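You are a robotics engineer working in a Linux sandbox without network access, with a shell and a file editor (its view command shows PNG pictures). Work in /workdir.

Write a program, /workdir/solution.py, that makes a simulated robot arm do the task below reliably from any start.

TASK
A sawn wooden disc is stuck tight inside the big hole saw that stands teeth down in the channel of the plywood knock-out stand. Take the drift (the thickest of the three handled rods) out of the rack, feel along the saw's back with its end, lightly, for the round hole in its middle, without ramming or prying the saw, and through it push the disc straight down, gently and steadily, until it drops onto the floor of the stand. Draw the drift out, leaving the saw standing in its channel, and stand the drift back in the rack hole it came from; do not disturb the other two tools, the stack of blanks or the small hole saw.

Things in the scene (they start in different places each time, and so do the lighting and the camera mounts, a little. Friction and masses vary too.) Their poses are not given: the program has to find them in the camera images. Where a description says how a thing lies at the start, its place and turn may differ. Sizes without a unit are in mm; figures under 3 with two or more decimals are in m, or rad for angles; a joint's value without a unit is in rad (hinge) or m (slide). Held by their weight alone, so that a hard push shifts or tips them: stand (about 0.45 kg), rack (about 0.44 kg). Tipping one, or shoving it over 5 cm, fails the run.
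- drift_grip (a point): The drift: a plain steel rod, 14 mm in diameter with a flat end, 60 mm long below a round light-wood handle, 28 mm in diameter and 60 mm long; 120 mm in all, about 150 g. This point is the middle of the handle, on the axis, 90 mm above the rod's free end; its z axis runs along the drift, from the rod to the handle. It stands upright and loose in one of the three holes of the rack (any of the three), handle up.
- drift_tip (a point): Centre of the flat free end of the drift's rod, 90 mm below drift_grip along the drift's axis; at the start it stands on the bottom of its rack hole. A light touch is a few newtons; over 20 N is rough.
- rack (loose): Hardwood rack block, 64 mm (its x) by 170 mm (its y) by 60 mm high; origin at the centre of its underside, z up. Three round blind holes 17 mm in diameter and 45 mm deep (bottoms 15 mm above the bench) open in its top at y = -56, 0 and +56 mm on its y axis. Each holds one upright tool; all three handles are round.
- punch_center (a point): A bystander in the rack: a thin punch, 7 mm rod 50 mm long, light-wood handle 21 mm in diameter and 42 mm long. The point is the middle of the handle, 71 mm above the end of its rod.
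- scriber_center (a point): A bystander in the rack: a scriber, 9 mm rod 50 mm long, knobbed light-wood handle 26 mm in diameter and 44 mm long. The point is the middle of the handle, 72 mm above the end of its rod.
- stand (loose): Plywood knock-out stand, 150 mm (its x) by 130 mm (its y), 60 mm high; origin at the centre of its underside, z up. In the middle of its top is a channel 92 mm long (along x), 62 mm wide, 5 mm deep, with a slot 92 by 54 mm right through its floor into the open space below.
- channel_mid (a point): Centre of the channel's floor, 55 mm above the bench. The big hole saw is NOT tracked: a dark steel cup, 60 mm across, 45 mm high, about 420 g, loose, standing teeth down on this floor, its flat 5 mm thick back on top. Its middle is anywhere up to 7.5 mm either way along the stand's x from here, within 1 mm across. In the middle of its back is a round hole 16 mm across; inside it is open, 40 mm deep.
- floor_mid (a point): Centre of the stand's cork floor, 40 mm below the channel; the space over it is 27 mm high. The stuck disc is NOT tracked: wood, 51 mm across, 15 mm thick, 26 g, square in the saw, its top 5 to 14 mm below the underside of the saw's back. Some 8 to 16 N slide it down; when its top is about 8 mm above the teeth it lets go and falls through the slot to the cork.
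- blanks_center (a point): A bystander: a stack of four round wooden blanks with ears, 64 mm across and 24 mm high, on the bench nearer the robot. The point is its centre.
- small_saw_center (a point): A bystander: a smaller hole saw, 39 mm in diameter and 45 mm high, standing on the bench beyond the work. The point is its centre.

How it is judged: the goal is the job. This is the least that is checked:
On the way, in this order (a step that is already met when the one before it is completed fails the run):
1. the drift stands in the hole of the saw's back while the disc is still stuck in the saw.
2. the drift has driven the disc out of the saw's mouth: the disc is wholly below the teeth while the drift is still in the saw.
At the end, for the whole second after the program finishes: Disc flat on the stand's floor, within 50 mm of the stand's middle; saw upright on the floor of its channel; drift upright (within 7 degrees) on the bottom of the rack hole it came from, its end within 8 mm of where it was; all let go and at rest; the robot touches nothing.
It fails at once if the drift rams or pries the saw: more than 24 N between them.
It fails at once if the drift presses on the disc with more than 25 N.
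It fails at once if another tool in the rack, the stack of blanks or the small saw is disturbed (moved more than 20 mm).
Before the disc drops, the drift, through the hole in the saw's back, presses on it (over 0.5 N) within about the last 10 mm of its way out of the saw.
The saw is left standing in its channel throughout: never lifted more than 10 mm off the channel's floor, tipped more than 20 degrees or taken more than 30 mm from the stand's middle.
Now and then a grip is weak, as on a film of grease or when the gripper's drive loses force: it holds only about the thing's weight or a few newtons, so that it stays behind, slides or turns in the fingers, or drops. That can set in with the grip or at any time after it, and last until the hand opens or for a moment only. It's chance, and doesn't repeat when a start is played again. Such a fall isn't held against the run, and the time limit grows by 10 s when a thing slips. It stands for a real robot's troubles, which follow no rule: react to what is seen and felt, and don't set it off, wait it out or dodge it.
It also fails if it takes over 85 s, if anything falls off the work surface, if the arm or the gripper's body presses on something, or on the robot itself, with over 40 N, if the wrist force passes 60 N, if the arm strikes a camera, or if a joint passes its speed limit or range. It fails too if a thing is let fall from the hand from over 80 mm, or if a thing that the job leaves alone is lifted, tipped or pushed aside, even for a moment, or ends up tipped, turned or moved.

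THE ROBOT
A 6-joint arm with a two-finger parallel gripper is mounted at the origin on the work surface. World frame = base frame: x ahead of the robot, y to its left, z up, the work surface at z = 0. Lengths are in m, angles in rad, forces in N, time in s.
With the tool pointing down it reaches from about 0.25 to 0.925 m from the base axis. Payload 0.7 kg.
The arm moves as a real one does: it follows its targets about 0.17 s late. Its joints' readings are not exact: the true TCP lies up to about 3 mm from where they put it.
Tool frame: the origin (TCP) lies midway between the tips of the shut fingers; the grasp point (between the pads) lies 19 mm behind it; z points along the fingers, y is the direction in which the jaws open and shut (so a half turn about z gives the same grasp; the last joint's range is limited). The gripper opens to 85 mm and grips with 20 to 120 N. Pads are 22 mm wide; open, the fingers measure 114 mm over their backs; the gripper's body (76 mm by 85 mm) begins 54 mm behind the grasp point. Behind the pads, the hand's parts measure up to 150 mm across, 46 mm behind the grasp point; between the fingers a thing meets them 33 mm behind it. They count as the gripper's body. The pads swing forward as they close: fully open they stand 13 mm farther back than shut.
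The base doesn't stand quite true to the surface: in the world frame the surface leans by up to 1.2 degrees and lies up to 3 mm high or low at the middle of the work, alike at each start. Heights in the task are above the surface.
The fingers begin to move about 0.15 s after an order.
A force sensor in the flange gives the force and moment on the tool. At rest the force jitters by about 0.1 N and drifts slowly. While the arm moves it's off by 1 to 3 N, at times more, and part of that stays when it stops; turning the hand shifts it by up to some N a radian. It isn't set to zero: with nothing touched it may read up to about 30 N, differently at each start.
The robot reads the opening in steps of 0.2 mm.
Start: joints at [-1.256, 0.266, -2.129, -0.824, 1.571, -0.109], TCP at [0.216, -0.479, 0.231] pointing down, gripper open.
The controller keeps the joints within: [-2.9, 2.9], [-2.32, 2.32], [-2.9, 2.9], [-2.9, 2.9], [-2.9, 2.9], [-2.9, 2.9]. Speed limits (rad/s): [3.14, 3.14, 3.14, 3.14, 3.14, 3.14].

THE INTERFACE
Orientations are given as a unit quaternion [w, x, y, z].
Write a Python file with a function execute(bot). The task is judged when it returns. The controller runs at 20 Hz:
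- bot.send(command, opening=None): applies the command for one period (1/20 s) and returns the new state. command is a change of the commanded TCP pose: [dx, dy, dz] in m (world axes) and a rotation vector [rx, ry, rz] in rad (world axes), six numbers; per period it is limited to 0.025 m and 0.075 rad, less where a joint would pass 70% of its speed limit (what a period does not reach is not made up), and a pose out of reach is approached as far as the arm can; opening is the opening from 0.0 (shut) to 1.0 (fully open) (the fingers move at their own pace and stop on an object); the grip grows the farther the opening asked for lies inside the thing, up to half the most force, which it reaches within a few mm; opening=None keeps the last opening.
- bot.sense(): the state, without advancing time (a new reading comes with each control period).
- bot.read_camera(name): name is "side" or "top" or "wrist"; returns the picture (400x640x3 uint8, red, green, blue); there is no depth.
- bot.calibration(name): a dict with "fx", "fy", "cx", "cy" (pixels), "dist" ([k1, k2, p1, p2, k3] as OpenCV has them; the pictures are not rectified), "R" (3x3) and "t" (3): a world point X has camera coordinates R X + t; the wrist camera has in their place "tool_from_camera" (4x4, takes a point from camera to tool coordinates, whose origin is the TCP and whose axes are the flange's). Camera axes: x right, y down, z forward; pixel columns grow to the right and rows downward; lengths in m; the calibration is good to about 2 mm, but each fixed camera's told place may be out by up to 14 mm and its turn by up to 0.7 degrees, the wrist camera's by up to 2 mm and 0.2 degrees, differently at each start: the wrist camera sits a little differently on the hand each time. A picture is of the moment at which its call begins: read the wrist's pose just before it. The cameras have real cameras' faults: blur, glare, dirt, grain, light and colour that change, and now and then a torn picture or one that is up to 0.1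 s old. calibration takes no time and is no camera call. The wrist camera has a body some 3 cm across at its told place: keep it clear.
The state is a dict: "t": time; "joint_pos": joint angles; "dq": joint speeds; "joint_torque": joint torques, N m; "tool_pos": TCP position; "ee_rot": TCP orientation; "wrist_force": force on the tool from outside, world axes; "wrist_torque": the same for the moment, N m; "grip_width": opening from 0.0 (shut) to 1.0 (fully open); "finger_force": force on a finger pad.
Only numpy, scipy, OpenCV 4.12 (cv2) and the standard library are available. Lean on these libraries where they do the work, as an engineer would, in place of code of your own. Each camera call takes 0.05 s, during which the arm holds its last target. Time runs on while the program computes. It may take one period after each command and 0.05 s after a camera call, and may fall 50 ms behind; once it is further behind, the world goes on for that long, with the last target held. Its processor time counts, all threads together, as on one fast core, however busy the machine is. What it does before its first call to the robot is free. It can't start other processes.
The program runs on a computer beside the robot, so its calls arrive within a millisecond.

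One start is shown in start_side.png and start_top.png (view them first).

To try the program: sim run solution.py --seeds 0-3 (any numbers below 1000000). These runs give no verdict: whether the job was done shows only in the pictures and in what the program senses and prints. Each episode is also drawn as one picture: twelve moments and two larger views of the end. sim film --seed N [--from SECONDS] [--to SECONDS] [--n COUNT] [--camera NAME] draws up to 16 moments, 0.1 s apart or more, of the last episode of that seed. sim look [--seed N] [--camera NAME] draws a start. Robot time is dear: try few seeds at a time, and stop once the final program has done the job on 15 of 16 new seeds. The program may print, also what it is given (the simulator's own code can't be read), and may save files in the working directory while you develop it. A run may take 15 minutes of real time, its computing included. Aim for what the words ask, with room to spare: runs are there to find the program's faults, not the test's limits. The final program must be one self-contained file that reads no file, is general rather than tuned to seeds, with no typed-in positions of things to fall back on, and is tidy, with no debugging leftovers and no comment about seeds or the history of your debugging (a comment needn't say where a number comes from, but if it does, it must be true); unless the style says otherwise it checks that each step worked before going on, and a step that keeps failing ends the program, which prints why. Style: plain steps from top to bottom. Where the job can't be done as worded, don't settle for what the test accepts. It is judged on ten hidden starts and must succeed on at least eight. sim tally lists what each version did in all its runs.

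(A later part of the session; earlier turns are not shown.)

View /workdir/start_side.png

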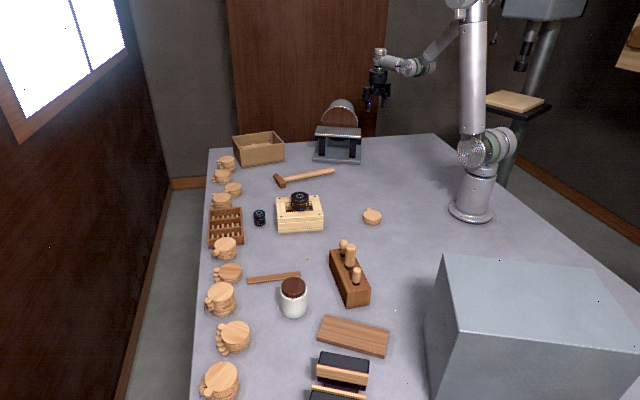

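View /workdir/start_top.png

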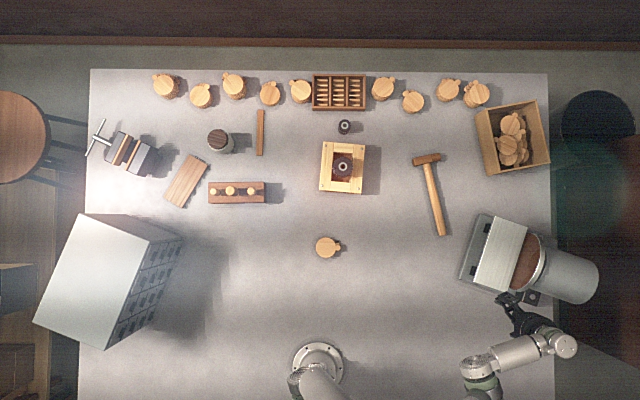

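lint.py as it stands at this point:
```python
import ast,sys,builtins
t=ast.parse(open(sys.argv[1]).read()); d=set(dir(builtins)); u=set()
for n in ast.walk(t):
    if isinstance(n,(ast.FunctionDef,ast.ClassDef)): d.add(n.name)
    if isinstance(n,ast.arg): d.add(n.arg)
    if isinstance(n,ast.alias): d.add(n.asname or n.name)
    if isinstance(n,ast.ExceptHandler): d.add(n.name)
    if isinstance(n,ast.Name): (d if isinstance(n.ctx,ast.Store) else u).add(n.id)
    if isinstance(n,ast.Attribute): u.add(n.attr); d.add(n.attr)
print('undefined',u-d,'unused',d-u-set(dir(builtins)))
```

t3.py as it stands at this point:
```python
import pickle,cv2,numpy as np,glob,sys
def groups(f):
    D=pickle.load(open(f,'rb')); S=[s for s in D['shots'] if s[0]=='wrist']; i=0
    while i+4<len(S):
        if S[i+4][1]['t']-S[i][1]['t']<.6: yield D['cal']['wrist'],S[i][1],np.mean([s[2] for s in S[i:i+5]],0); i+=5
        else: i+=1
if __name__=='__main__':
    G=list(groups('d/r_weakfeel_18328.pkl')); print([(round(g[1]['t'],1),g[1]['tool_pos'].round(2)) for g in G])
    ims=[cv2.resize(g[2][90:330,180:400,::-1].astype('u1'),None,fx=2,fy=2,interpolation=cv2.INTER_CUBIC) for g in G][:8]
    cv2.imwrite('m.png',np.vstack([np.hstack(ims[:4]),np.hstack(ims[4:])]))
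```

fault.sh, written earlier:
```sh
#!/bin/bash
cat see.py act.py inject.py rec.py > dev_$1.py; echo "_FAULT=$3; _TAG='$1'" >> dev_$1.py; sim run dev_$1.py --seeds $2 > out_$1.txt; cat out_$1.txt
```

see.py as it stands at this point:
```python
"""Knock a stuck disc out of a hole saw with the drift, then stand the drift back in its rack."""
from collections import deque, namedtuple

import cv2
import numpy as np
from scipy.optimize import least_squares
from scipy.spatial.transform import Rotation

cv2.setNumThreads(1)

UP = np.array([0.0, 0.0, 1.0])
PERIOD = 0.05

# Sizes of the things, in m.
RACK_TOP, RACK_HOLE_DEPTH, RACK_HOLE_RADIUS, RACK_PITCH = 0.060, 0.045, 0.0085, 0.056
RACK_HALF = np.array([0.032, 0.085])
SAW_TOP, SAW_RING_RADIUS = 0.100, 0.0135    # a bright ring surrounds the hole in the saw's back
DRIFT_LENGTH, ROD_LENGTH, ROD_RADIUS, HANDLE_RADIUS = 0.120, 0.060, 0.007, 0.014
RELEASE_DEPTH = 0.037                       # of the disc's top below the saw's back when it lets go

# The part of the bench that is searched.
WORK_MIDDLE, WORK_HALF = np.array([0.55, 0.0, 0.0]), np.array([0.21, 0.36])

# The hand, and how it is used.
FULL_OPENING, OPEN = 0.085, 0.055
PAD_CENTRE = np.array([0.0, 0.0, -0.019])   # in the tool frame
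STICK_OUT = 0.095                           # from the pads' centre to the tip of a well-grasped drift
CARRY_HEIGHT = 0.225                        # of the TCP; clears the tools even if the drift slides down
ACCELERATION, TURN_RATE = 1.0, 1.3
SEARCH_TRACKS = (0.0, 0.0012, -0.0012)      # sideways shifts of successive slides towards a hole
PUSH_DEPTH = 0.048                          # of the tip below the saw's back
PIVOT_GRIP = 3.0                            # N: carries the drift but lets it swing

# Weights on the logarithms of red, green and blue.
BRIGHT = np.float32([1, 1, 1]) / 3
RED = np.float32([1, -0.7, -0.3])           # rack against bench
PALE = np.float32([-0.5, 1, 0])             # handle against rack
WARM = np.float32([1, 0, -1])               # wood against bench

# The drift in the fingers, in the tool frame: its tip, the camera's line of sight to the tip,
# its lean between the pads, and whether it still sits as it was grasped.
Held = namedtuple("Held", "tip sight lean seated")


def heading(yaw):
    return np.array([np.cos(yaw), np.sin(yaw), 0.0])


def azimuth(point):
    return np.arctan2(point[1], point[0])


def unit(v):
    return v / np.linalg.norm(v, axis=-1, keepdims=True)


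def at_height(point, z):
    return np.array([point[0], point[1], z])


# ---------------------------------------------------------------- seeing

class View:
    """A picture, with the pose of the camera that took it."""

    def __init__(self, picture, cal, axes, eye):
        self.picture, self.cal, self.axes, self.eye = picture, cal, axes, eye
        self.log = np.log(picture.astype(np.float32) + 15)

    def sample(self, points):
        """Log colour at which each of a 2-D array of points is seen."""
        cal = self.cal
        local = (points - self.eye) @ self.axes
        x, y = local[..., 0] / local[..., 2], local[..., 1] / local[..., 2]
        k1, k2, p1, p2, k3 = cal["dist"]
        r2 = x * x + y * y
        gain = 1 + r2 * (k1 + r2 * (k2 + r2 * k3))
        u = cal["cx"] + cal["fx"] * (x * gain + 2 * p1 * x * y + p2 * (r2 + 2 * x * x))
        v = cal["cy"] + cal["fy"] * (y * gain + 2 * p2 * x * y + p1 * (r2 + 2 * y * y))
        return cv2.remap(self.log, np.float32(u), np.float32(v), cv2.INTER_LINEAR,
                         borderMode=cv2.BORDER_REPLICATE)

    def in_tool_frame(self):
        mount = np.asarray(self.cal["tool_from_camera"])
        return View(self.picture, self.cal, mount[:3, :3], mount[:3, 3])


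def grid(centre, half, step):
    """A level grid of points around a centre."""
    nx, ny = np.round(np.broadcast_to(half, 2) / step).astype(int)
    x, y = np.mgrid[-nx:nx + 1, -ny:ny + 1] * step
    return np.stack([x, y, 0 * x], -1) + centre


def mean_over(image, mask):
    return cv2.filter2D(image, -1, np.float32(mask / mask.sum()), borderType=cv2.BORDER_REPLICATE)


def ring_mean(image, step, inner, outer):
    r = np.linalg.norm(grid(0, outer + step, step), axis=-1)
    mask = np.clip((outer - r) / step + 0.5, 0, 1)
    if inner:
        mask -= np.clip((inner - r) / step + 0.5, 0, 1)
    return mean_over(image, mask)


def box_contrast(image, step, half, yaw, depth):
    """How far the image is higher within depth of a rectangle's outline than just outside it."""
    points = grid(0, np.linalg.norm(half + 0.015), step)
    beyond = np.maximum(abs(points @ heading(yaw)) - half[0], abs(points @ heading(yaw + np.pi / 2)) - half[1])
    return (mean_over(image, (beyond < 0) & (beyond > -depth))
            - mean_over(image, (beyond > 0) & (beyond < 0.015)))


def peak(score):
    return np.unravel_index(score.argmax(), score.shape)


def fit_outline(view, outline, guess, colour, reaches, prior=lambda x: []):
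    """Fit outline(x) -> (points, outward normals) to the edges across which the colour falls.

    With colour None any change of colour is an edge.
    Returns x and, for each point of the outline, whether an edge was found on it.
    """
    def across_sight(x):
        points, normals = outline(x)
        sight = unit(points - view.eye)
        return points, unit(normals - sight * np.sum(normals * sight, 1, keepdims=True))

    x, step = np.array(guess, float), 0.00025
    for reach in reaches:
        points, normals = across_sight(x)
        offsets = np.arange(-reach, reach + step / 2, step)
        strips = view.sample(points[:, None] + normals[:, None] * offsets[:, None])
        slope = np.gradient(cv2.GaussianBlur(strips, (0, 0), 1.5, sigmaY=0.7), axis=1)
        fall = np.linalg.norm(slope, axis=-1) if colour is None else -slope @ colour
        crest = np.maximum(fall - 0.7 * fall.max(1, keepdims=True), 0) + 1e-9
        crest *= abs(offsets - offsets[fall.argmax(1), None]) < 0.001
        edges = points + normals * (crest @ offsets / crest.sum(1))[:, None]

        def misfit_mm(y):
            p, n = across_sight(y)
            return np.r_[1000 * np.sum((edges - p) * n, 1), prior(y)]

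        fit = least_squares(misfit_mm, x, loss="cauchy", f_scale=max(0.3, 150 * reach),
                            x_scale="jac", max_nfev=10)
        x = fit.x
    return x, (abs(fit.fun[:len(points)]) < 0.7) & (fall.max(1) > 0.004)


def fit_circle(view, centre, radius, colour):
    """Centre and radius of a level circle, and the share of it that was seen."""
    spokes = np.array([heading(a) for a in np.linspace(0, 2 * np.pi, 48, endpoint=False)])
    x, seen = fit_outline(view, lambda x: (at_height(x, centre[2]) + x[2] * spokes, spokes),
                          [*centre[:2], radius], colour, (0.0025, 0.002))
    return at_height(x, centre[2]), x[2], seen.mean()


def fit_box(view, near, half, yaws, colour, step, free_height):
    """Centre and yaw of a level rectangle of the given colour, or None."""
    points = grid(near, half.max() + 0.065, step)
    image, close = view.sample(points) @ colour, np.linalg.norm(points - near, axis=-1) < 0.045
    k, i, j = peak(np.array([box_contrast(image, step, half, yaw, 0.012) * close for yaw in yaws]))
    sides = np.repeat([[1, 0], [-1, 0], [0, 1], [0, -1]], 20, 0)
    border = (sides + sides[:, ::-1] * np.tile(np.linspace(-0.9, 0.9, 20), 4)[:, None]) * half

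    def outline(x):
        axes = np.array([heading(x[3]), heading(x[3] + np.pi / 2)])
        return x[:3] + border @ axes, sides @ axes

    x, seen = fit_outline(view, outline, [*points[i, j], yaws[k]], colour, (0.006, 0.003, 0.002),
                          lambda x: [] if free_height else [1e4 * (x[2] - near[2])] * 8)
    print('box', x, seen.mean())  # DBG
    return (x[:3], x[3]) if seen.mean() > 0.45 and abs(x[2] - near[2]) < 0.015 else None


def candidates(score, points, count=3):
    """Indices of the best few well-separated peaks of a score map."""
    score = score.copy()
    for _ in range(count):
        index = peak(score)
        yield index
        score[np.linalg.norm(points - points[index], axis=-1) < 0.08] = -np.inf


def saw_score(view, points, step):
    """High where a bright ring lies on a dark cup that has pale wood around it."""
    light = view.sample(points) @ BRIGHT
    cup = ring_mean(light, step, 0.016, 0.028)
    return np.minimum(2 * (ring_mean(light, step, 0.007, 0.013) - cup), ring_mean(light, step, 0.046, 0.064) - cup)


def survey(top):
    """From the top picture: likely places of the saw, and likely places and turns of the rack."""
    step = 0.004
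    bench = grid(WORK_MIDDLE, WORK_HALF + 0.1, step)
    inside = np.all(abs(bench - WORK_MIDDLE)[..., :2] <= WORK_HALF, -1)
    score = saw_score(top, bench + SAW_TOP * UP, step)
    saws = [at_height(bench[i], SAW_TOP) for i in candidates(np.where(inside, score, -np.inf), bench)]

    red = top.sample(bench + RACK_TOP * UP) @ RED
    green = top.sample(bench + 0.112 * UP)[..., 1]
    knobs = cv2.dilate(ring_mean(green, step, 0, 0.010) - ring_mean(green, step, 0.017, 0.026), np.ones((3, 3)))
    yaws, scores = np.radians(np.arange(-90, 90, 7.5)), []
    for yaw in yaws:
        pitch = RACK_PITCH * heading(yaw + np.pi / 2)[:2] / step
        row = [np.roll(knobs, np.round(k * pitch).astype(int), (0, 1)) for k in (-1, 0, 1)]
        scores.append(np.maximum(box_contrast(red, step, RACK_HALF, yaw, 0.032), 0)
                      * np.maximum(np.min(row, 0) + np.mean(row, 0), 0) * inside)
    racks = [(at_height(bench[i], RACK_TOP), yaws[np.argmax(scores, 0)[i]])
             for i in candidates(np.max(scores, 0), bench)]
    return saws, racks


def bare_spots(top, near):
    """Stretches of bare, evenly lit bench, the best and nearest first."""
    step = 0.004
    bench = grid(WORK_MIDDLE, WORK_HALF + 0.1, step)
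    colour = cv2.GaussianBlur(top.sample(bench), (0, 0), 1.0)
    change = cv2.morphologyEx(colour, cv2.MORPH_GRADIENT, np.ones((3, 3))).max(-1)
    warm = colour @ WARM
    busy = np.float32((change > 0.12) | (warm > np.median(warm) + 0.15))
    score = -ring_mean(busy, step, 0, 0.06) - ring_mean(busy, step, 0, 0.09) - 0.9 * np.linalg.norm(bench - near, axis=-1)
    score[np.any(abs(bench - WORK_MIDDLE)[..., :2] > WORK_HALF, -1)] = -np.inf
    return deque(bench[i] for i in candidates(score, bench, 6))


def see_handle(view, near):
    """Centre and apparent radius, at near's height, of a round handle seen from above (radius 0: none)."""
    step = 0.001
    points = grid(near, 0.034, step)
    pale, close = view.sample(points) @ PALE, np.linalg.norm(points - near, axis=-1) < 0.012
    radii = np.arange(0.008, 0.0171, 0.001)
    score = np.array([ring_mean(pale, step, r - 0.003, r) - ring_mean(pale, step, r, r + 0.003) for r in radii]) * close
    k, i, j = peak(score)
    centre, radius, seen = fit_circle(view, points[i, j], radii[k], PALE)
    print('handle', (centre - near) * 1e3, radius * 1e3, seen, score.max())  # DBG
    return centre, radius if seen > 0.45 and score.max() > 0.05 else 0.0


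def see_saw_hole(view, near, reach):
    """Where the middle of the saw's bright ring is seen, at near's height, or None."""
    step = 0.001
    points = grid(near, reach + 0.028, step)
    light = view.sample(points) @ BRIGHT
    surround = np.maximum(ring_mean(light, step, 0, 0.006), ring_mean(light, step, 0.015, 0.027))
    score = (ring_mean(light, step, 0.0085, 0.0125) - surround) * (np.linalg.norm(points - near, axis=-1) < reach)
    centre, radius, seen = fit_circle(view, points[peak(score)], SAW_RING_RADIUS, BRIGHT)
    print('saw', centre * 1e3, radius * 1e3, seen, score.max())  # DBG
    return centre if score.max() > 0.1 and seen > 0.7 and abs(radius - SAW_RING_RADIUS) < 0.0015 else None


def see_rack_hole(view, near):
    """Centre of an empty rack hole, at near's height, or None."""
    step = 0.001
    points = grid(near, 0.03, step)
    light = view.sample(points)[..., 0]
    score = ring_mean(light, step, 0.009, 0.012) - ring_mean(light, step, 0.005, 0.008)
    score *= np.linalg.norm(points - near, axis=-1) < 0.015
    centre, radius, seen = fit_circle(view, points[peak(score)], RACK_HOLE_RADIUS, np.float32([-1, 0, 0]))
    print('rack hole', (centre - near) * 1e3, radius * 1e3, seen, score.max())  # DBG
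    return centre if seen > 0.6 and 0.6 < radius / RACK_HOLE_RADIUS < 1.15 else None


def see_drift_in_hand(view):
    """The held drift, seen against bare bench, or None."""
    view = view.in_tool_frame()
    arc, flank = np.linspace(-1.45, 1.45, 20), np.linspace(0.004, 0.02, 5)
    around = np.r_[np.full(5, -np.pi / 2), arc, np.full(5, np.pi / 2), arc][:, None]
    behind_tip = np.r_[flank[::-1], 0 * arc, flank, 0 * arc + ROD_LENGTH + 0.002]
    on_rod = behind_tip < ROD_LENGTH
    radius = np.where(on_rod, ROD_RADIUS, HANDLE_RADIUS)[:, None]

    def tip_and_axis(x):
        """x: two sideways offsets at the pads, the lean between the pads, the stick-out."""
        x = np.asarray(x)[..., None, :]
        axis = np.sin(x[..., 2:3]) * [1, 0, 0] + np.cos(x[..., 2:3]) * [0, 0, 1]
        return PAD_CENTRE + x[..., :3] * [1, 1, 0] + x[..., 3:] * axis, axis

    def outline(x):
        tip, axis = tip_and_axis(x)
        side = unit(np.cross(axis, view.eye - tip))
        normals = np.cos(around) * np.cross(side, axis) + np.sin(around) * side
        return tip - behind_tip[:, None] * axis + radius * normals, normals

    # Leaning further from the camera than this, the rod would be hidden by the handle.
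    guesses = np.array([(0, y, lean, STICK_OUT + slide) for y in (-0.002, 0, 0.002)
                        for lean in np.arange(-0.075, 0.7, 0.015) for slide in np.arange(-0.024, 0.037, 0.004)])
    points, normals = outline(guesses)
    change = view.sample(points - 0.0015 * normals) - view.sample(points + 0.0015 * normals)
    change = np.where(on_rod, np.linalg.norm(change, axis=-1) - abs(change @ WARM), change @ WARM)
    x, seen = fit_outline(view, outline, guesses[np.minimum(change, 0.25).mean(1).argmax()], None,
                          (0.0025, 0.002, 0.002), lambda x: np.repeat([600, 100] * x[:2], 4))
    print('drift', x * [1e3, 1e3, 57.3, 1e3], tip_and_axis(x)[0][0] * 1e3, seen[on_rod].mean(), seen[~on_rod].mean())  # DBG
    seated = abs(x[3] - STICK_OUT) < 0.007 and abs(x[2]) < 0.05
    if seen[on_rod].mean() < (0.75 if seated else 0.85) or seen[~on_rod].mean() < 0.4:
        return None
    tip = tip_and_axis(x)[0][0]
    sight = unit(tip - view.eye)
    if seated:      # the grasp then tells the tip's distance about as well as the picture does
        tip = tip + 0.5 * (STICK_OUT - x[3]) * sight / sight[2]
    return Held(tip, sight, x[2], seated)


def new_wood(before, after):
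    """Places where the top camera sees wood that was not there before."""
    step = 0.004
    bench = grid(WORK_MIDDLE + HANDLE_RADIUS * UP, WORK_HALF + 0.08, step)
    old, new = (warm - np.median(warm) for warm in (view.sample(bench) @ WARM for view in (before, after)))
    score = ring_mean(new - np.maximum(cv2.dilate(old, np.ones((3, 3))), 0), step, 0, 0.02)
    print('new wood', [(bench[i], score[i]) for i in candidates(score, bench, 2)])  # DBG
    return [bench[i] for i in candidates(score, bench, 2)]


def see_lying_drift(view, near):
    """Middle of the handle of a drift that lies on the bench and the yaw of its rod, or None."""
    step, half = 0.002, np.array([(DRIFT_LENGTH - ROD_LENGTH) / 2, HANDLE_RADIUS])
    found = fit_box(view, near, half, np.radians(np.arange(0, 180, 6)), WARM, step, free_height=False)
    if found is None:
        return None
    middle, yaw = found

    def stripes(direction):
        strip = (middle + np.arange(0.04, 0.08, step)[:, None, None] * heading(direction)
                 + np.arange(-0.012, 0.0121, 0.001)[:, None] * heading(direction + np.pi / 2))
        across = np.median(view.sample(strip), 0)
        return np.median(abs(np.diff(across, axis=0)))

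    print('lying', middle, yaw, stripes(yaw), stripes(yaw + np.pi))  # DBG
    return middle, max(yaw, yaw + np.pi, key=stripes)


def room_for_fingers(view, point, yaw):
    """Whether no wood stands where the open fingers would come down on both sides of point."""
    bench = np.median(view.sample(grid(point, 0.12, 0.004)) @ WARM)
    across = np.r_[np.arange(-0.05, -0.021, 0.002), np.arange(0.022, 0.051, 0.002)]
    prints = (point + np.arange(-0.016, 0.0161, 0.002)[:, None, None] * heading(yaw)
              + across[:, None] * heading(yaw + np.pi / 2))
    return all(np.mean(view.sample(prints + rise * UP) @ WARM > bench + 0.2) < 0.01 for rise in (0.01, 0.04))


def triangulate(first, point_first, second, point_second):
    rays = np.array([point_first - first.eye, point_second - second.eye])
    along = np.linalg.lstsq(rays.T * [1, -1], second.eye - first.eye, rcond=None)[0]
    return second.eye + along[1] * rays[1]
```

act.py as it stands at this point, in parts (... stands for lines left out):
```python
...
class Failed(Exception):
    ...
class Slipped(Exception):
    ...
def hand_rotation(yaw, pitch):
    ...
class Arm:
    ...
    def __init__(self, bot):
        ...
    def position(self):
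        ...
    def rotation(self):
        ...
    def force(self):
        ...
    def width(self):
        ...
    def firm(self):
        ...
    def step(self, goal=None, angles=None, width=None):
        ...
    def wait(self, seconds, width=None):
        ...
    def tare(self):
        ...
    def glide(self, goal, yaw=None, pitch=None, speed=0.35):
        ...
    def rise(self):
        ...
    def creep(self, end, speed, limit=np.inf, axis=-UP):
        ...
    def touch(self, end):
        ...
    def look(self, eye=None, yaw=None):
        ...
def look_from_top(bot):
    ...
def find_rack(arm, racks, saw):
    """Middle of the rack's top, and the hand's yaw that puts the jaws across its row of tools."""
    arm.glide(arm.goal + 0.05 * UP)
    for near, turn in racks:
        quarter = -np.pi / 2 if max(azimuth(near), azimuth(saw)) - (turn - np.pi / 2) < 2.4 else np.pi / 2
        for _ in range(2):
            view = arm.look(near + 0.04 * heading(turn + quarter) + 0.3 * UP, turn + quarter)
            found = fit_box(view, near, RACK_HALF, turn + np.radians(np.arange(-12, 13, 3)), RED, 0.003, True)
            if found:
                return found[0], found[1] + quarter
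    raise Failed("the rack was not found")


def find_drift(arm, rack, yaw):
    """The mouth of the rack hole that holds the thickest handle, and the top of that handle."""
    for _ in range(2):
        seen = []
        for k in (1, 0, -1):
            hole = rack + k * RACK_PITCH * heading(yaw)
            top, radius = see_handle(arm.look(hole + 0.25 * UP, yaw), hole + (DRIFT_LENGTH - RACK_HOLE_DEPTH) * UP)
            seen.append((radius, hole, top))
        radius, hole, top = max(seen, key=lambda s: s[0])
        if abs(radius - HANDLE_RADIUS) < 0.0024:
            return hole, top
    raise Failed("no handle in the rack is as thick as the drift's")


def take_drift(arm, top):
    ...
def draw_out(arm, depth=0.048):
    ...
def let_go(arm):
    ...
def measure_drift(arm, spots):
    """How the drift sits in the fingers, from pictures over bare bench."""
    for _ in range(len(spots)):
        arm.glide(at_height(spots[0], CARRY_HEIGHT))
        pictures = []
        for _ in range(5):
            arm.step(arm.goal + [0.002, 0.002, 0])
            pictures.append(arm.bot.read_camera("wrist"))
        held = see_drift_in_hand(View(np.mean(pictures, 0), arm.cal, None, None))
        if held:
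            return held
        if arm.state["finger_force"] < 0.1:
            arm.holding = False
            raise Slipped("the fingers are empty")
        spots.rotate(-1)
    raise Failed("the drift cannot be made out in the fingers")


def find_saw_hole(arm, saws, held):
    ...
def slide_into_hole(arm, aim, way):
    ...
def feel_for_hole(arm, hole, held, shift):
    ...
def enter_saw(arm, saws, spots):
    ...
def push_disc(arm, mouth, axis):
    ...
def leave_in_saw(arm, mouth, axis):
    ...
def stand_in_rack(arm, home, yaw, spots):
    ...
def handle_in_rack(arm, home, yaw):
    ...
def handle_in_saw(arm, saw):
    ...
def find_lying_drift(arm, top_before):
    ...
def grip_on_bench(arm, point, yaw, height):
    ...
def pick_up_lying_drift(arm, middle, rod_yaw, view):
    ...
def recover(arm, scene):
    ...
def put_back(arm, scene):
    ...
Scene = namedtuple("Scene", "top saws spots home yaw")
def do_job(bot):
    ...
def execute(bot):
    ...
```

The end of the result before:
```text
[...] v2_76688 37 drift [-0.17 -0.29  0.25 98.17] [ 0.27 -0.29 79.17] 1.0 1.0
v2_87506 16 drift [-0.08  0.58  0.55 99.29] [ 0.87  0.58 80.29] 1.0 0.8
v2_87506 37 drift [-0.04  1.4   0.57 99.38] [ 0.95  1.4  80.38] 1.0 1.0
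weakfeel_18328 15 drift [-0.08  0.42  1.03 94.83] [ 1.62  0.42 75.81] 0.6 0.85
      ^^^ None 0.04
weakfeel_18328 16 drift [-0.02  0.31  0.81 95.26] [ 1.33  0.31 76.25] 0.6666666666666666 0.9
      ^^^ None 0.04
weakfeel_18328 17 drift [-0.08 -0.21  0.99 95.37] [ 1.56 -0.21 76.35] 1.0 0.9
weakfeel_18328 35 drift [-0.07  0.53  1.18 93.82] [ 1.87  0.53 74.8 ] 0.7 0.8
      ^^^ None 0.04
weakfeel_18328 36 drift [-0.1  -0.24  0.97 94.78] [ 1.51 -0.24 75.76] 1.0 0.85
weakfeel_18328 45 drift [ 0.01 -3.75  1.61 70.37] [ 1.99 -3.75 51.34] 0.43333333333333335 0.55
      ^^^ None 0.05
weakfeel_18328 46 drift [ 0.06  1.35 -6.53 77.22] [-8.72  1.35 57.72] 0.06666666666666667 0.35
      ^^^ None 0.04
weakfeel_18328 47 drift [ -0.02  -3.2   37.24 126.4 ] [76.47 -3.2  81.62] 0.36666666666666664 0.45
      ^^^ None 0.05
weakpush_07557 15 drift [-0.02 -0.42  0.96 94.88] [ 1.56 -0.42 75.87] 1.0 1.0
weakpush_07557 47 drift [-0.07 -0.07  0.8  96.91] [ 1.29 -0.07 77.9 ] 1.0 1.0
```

```bash
cd /workdir; python3 - <<'E'
def rep(a,b):
    global s
    assert a in s,a
    s=s.replace(a,b)
s=open('see.py').read()
rep('''def see_drift_in_hand(view):
    """The held drift, seen against bare bench, or None."""''','''def see_drift_in_hand(view, needed):
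    """The held drift, seen against bare bench; None if less than the needed share of its rod's outline shows."""''')
rep("< (0.75 if seated else 0.85) or","< (needed if seated else needed + 0.1) or")
open('see.py','w').write(s)
s=open('act.py').read()
rep('''    for _ in range(len(spots)):
        arm.glide(at_height(spots[0]''','''    for needed in np.linspace(0.8, 0.55, len(spots)):
        arm.glide(at_height(spots[0]''')
rep("arm.cal, None, None))","arm.cal, None, None), needed)")
rep('''    for _ in range(2):
        seen = []''','''    for height in (0.25, 0.235):
        seen = []''')
rep("see_handle(arm.look(hole + 0.25 * UP, yaw), hole + (DRIFT","see_handle(arm.look(hole + height * UP, yaw), hole + (DRIFT")
open('act.py','w').write(s)
E
cat see.py act.py > v3.py; python3 lint.py v3.py
./fault.sh weakpush 112 "('push_disc',0.2,0.8,99)" >/dev/null & ./fault.sh weakfeel 111 "('feel_for_hole',0.0,2.0,99)" >/dev/null & ./fault.sh behind 113 "('draw_out',0.0,0.3,99)" >/dev/null; wait; cat out_weakpush.txt out_weakfeel.txt out_behind.txt | grep -v '    saw\|box\|drawn'
```

```text
undefined set() unused {'execute', '_', '__init__'}
seed 112: ran (59.4 s, 0.15 s of it while the program computed)
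  peaks (forces smoothed over 0.04 s; joint_speed as a share of its limit): {'wrist_N': 4.04, 'joint_speed': 0.37}
  printed:
    handle [0.2053 0.0299 0.    ] 9.057283268646113 1.0 0.22386718
    handle [0.1861 0.0121 0.    ] 11.202178049802903 1.0 0.20323038
    handle [-0.0348  0.184   0.    ] 13.604743656087543 0.9791666666666666 0.17464614
    grasp 11.65 0.02667049180327869 58.492035269737244 [-0.471  -0.5021  0.4349]
    drift [-0.0679  0.4145  0.7717 89.7787] [ 1.1412  0.4145 70.7706] 0.4666666666666667 0.65
    drift [-0.01    1.321   1.395  88.7991] [ 2.1516  1.321  69.7728] 0.6 0.85
    drift [-0.0105  0.5978  0.7549 89.6184] [ 1.1701  0.5978 70.6107] 0.8333333333333334 0.65
    hole [553.0561 -82.1317 102.1985]
    touch 24.75 [ 0.2638 -3.9187  1.8686] [-0.5958 -0.369   2.552 ]
    slid True 26.05 [ 0.291  -1.2612 -1.5499] [-0.7792 -0.4748 -0.3308]
    FAULT on 26.25
    pushed 33.1 3.769249144794247 0.036000000000000004 4.462559945737464 [-0.2494 -0.1783  0.366 ] 1.8205342814326286
    FAULT off 35.7
    37.0 s: the grip gave way during the push
    handle [0.0176 1.4689 0.    ] 12.291707364906989 0.9583333333333334 0.13503385
    handle [-1.509  -3.1965  0.    ] 11.998209789426134 0.8333333333333334 0.109400034
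    in saw [ 0.5513 -0.0819  0.1611]
    grasp 43.6 0.02667049180327869 58.56158673763275 [ 0.3902 -0.624   0.8101]
    drift [ 0.0153  0.5685  0.6921 92.2455] [ 1.1295  0.5685 73.2388] 0.8333333333333334 0.85
    rack hole [ 0.54   -0.0324  0.    ] 8.145705474068304 0.875 0.6528423
    rack down 55.65 [  0.0909   0.0745 -41.7825] [-1.0322  0.1865  4.1188]
    handle [0.5867 1.5281 0.    ] 13.658421381233156 1.0 0.18930554
    Done: the disc is out and the drift is back in the rack.
    d/r_weakpush_10202.pkl
1 run
seed 111: ran (58.6 s, 0.1 s of it while the program computed)
  peaks (forces smoothed over 0.04 s; joint_speed as a share of its limit): {'wrist_N': 5.41, 'joint_speed': 0.28}
  printed:
    handle [-0.6035 -0.0291  0.    ] 9.032911778891942 1.0 0.3273573
    handle [-0.6762  0.3982  0.    ] 13.659117981747531 1.0 0.3176279
    handle [-0.2923  0.1267  0.    ] 11.05589542908977 1.0 0.27676058
    grasp 11.1 0.02667049180327869 58.74093174934387 [-0.1905 -0.3077  0.0488]
    drift [-0.0586  0.6098  1.095  95.0283] [ 1.7573  0.6098 76.0109] 0.6666666666666666 0.95
    drift [-0.0905 -0.1839  0.9482 96.0242] [ 1.4984 -0.1839 77.0111] 1.0 0.95
    hole [ 510.7275 -269.3649  102.0181]
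    FAULT on 19.05
    touch 22.2 [ 0.2791 -3.8428  1.3965] [-0.0938  0.0753  2.8093]
    slid True 24.35 [-0.9467  1.5936 -1.6624] [0.5325 0.1031 0.2409]
    pushed 31.45 3.5491613401157514 0.037000000000000005 4.492774086669076 [ 0.4961 -0.0005  0.1174] 1.9775794073939323
    FAULT off 34.05
    35.3 s: the grip gave way during the push
    handle [ 0.9151 -1.5683  0.    ] 12.615787370380756 1.0 0.31883883
    handle [ 1.618  -3.5114  0.    ] 12.29365862445002 0.7291666666666666 0.28629637
    in saw [ 0.5098 -0.269   0.1611]
    grasp 42.05 0.02667049180327869 58.85162830352783 [-0.0741 -0.4102  0.7998]
    drift [-0.1461  0.255   1.0885 95.5126] [ 1.6682  0.255  76.4954] 1.0 1.0
    rack hole [ 0.0103 -0.2767  0.    ] 7.831398976514356 0.8958333333333334 0.69606113
    rack down 54.9 [  0.1664   0.2879 -46.1077] [-0.9986  0.0785  3.3486]
    handle [-0.6221  1.0531  0.    ] 13.672494195046328 1.0 0.31472707
    Done: the disc is out and the drift is back in the rack.
    d/r_weakfeel_18328.pkl
1 run
seed 113: ran (77.62 s, 0.17 s of it while the program computed)
  peaks (forces smoothed over 0.04 s; joint_speed as a share of its limit): {'wrist_N': 6.69, 'joint_speed': 0.29}
  printed:
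    handle [-0.5634 -0.2225  0.    ] 11.056268222657875 0.9166666666666666 0.1835761
    handle [-0.7646  0.1241  0.    ] 13.440188398874467 0.9791666666666666 0.18308568
    handle [-0.5027 -0.2549  0.    ] 9.108921252017753 1.0 0.21903872
    grasp 10.9083 0.02667049180327869 58.8183456659317 [-0.694  -0.2071  0.0881]
    FAULT on 10.9083
    drift [-0.0189  0.576  -1.3376 98.4639] [-2.3173  0.576  79.4371] 0.6666666666666666 0.85
    drift [ 0.0246  1.1205  0.8069 94.643 ] [ 1.3573  1.1205 75.6336] 0.7333333333333333 0.95
    drift [ 0.2113  0.7114  0.7153 94.62  ] [ 1.3924  0.7114 75.6126] 0.9 1.0
    18.3 s: the drift has shifted in the fingers
    drift [ 0.1785  0.6637  0.7474 94.4864] [ 1.4108  0.6637 75.4783] 0.8666666666666667 1.0
    rack hole [-0.6038 -0.0923  0.    ] 8.487926180176128 0.7916666666666666 0.40676498
    rack down 27.3083 [  0.1911   0.0258 -44.7482] [-0.9558  0.2026  2.8858]
    FAULT off 27.3083
    handle [-1.7178 -0.0349  0.    ] 13.481028164646224 0.8958333333333334 0.18044186
    grasp 33.2083 0.02667049180327869 58.814547657966614 [-0.7006 -0.1004  0.0949]
    drift [ 0.0877  0.7376  0.5708 95.5084] [ 1.0392  0.7376 76.5037] 0.7333333333333333 0.9
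    drift [ 0.0104  1.4106  0.6628 94.9959] [ 1.1093  1.4106 75.9895] 0.7666666666666667 0.75
    hole [ 445.1366 -134.5873  101.2875]
    touch 45.9583 [ 0.2455 -4.0443  0.1494] [-0.5839  0.5117  4.3735]
    slid True 47.4083 [-0.7639 -0.5915 -1.5549] [0.1879 0.0197 0.2875]
    pushed 54.5583 3.9106626330760528 0.036000000000000004 5.771219465317227 [-0.2765 -0.1519  0.4855] 60.24105906486511
    drift [ 0.0401  1.3115  0.716  94.7699] [ 1.2242  1.3115 75.7625] 0.7 0.75
    drift [ 0.0853  1.0969  1.4594 93.7022] [ 2.4717  1.0969 74.6718] 0.8666666666666667 0.9
    rack hole [ 0.0189 -1.4289  0.    ] 8.475246453920134 0.7083333333333334 0.4039464
    rim 65.0583 [ 0.1674 -0.0573  0.529 ]
    touch 68.5583 [ 0.125  -3.9104  0.8118] [-0.5675  0.2709  3.5453]
    slid True 70.8083 [-0.7519  1.2903 -1.5481] [ 1.2957 -0.0023  0.6234]
    rack down 73.8583 [  0.1296  -0.166  -45.0724] [-0.2918  1.5911  4.0838]
    handle [-1.2594 -1.1471  0.    ] 13.498709287192012 0.9791666666666666 0.19277573
    Done: the disc is out and the drift is back in the rack.
    d/r_behind_34151.pkl
1 run
```

```bash
cd /workdir; cat > t5.py <<'E'
from t3 import *
G=list(groups('d/r_weakpush_10202.pkl'))+list(groups('d/r_behind_34151.pkl'))+list(groups('d/r_v2_44370.pkl'))[:1]
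def crop(im):
    c=im[150:290,215:335,::-1].astype('f4'); return cv2.resize(np.clip(c*(230/np.percentile(c,99)),0,255).astype('u1'),None,fx=2.5,fy=2.5,interpolation=cv2.INTER_CUBIC)
ims=[crop(g[2]) for g in G]; print(len(ims))
for f in ('d/r_weakpush_10202.pkl','d/r_behind_34151.pkl','d/r_v2_44370.pkl'):
    D=pickle.load(open(f,'rb')); W=[s for s in D['shots'] if s[0]=='wrist']
    ims+=[crop(s[2]) for s in W if .2<s[1]['tool_pos'][2]<.22 and s[1]['grip_width']<.4 and np.abs(s[1]['dq']).max()<.01][:1]
while len(ims)%6: ims.append(0*ims[0])
cv2.imwrite('m.png',np.vstack([np.hstack(ims[i:i+6]) for i in range(0,len(ims),6)]))
E
python3 t5.py
```

View /workdir/m.png

```text
13
```

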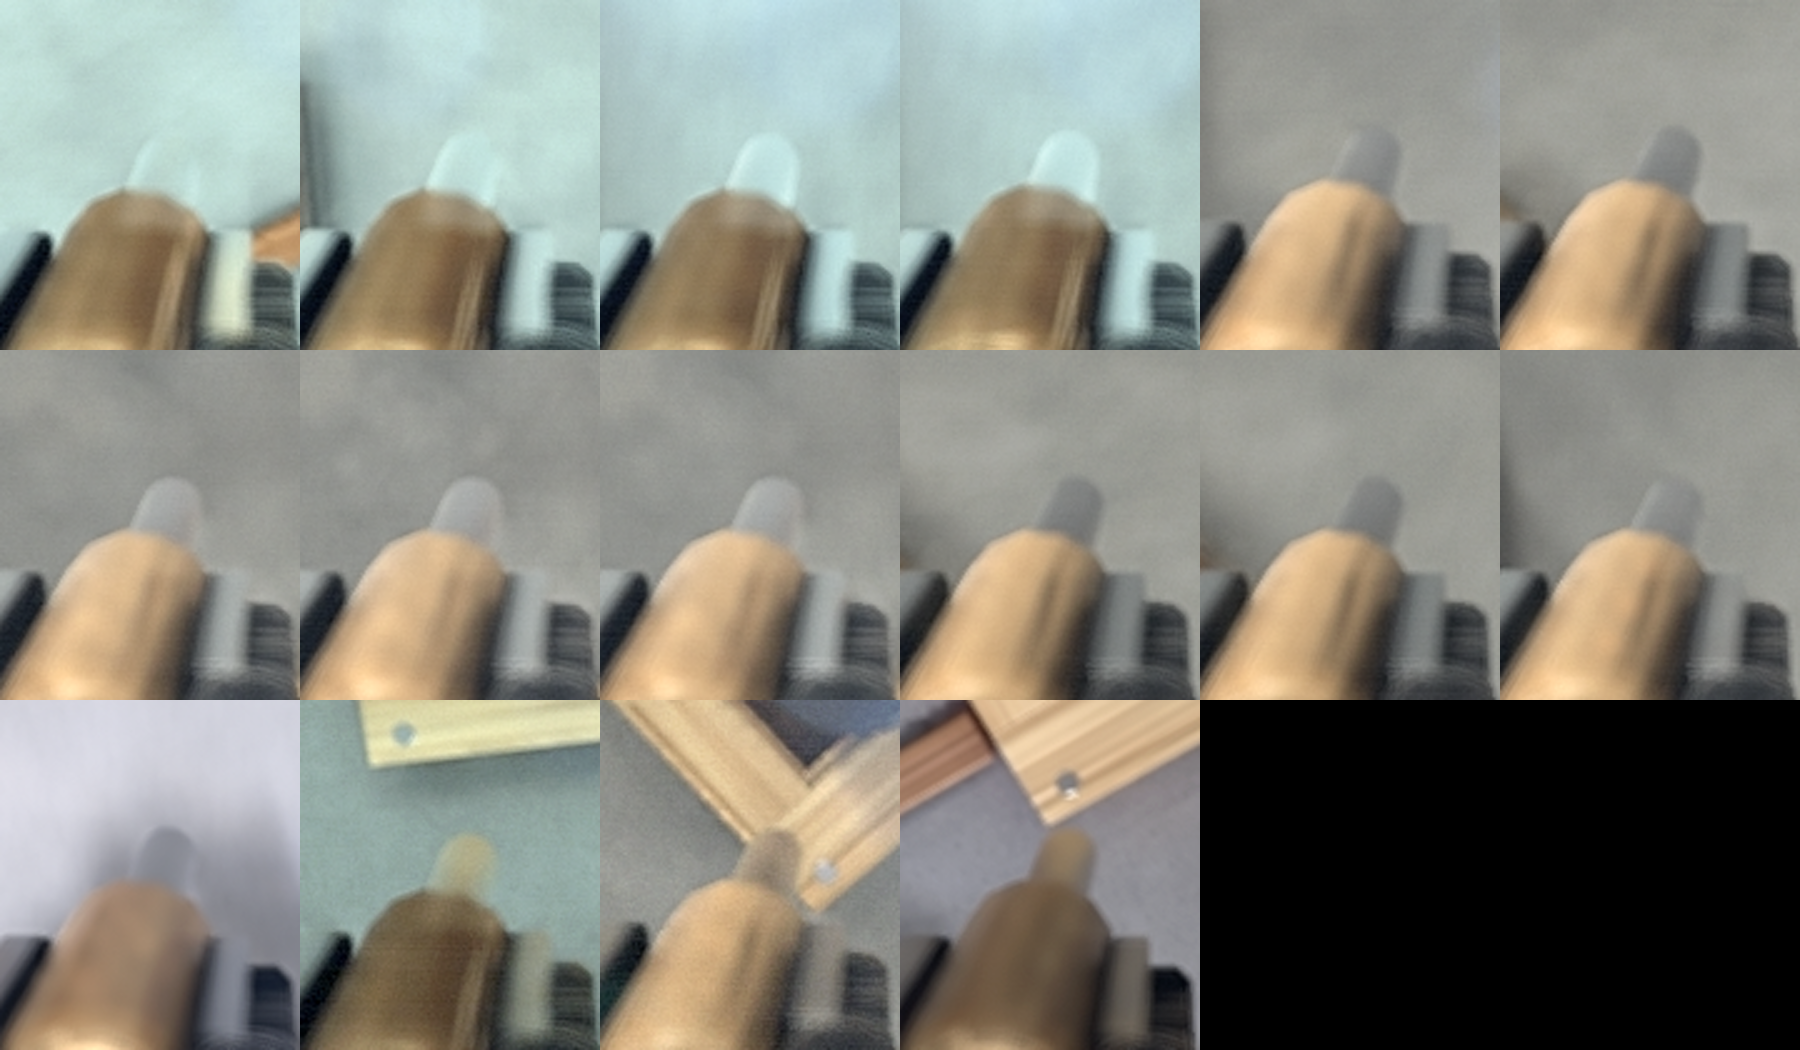

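```bash
cd /workdir; sed -i 's/np.linalg.norm(change, axis=-1) - abs(change @ WARM), change @ WARM)/np.linalg.norm(change, axis=-1), change @ WARM)/' see.py
cat > t6.py <<'E'
from see import *
from t3 import groups
import glob,pickle
np.set_printoptions(precision=2,suppress=True)
ims=[]
for f in sorted(glob.glob('d/r_*')):
    if '_c2_' in f: continue
    D=pickle.load(open(f,'rb')); W=[s for s in D['shots'] if s[0]=='wrist']
    c=[s for s in W if .195<s[1]['tool_pos'][2]<.221 and s[1]['grip_width']<.4 and np.abs(s[1]['dq']).max()<.02 and s[1]['t']<26][:1]
    if not c: continue
    cal,st,im=next(groups(f)); print(f[4:-4].ljust(16),end=' '); see_drift_in_hand(View(im,cal,None,None),.8)
    print(' '*16,end=' '); see_drift_in_hand(View(c[0][2],cal,None,None),.8)
    k=c[0][2][150:290,215:335,::-1].astype('f4'); ims.append(cv2.resize(np.clip(k*(230/np.percentile(k,99)),0,255).astype('u1'),None,fx=2,fy=2,interpolation=cv2.INTER_CUBIC))
while len(ims)%7: ims.append(0*ims[0])
cv2.imwrite('m.png',np.vstack([np.hstack(ims[i:i+7]) for i in range(0,len(ims),7)]))
E
python3 t6.py
```

View /workdir/m.png

```text
drop2_12024      drift [-0.1  -0.96  0.46 95.85] [ 0.66 -0.96 76.85] 1.0 1.0
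                 drift [-0.07 -0.94  0.49 95.71] [ 0.75 -0.94 76.7 ] 1.0 0.95
drop2_38954      drift [-0.02  0.19  0.96 93.89] [ 1.55  0.19 74.88] 1.0 0.5
                 drift [ 0.    0.03  0.57 94.52] [ 0.94  0.03 75.51] 1.0 0.4
drop_12024       drift [-0.13 -0.88  0.51 95.84] [ 0.72 -0.88 76.83] 1.0 1.0
                 drift [-0.08 -0.9   0.54 95.94] [ 0.82 -0.9  76.93] 1.0 0.95
v1_28025         drift [-0.06 -0.35  0.11 97.02] [ 0.13 -0.35 78.02] 1.0 0.9
                 drift [-0.08 -0.33 -0.   97.59] [-0.08 -0.33 78.59] 0.7666666666666667 0.95
v1_39854         drift [-0.02  0.52  0.83 94.62] [ 1.35  0.52 75.61] 1.0 0.9
                 drift [-0.02  0.45  0.93 94.28] [ 1.5   0.45 75.27] 0.9666666666666667 0.9
v1_64649         drift [-0.04  0.01  0.32 97.07] [ 0.5   0.01 78.07] 1.0 0.9
                 drift [ 0.05  0.07  0.18 97.83] [ 0.34  0.07 78.83] 1.0 0.95
v2_14860         drift [-0.14 -0.53  0.04 96.3 ] [-0.07 -0.53 77.3 ] 1.0 0.95
                 drift [-0.17 -0.61 -0.04 96.8 ] [-0.23 -0.61 77.8 ] 1.0 1.0
v2_40476         drift [-0.04 -0.74  0.55 99.53] [ 0.92 -0.74 80.52] 1.0 0.95
                 drift [ -0.13  -1.     0.26 101.41] [ 0.34 -1.   82.41] 0.7666666666666667 0.8
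v2_44370         drift [ 0.03  0.67  0.56 95.13] [ 0.96  0.67 76.12] 0.7333333333333333 1.0
                 drift [-0.06 -0.08  0.1  96.78] [ 0.12 -0.08 77.78] 0.9333333333333333 0.9
v2_54030         drift [-0.12 -0.66  0.54 98.62] [ 0.81 -0.66 79.61] 1.0 0.9
                 drift [-0.12 -0.73  0.48 99.11] [ 0.71 -0.73 80.11] 0.9 0.9
v2_54224         drift [-0.27 -0.53  0.02 96.57] [-0.24 -0.53 77.57] 1.0 1.0
                 drift [-0.27 -0.51  0.02 96.44] [-0.23 -0.51 77.44] 1.0 1.0
v2_60704         drift [-0.16 -0.36  0.33 93.58] [ 0.38 -0.36 74.58] 1.0 0.7
                 drift [-0.16 -0.36  0.37 93.36] [ 0.44 -0.36 74.36] 1.0 0.65
v2_76688         drift [-0.11 -0.73  0.4  97.46] [ 0.56 -0.73 78.46] 1.0 1.0
                 drift [-0.07 -0.83  0.27 97.26] [ 0.39 -0.83 78.26] 0.9666666666666667 1.0
v2_87506         drift [-0.08  0.58  0.55 99.29] [ 0.87  0.58 80.29] 1.0 0.8
                 drift [-0.09  0.58  0.54 99.26] [ 0.86  0.58 80.26] 1.0 0.8
weakfeel_18328   drift [ 0.06 -1.11 -5.11 73.45] [-6.48 -1.11 54.16] 0.6 0.7
                 drift [-0.13 -0.18  0.8  96.49] [ 1.22 -0.18 77.48] 1.0 0.9
weakpush_07557   drift [-0.02 -0.42  0.96 94.88] [ 1.56 -0.42 75.87] 1.0 1.0
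                 drift [-0.03 -0.46  0.89 95.35] [ 1.45 -0.46 76.34] 1.0 1.0
weakpush_10202   drift [ 0.2  -2.78 -7.97 80.62] [-10.98  -2.78  60.84] 0.6666666666666666 0.55
                 drift [-0.03  0.29  0.56 89.59] [ 0.85  0.29 70.59] 0.9333333333333333 0.5
```

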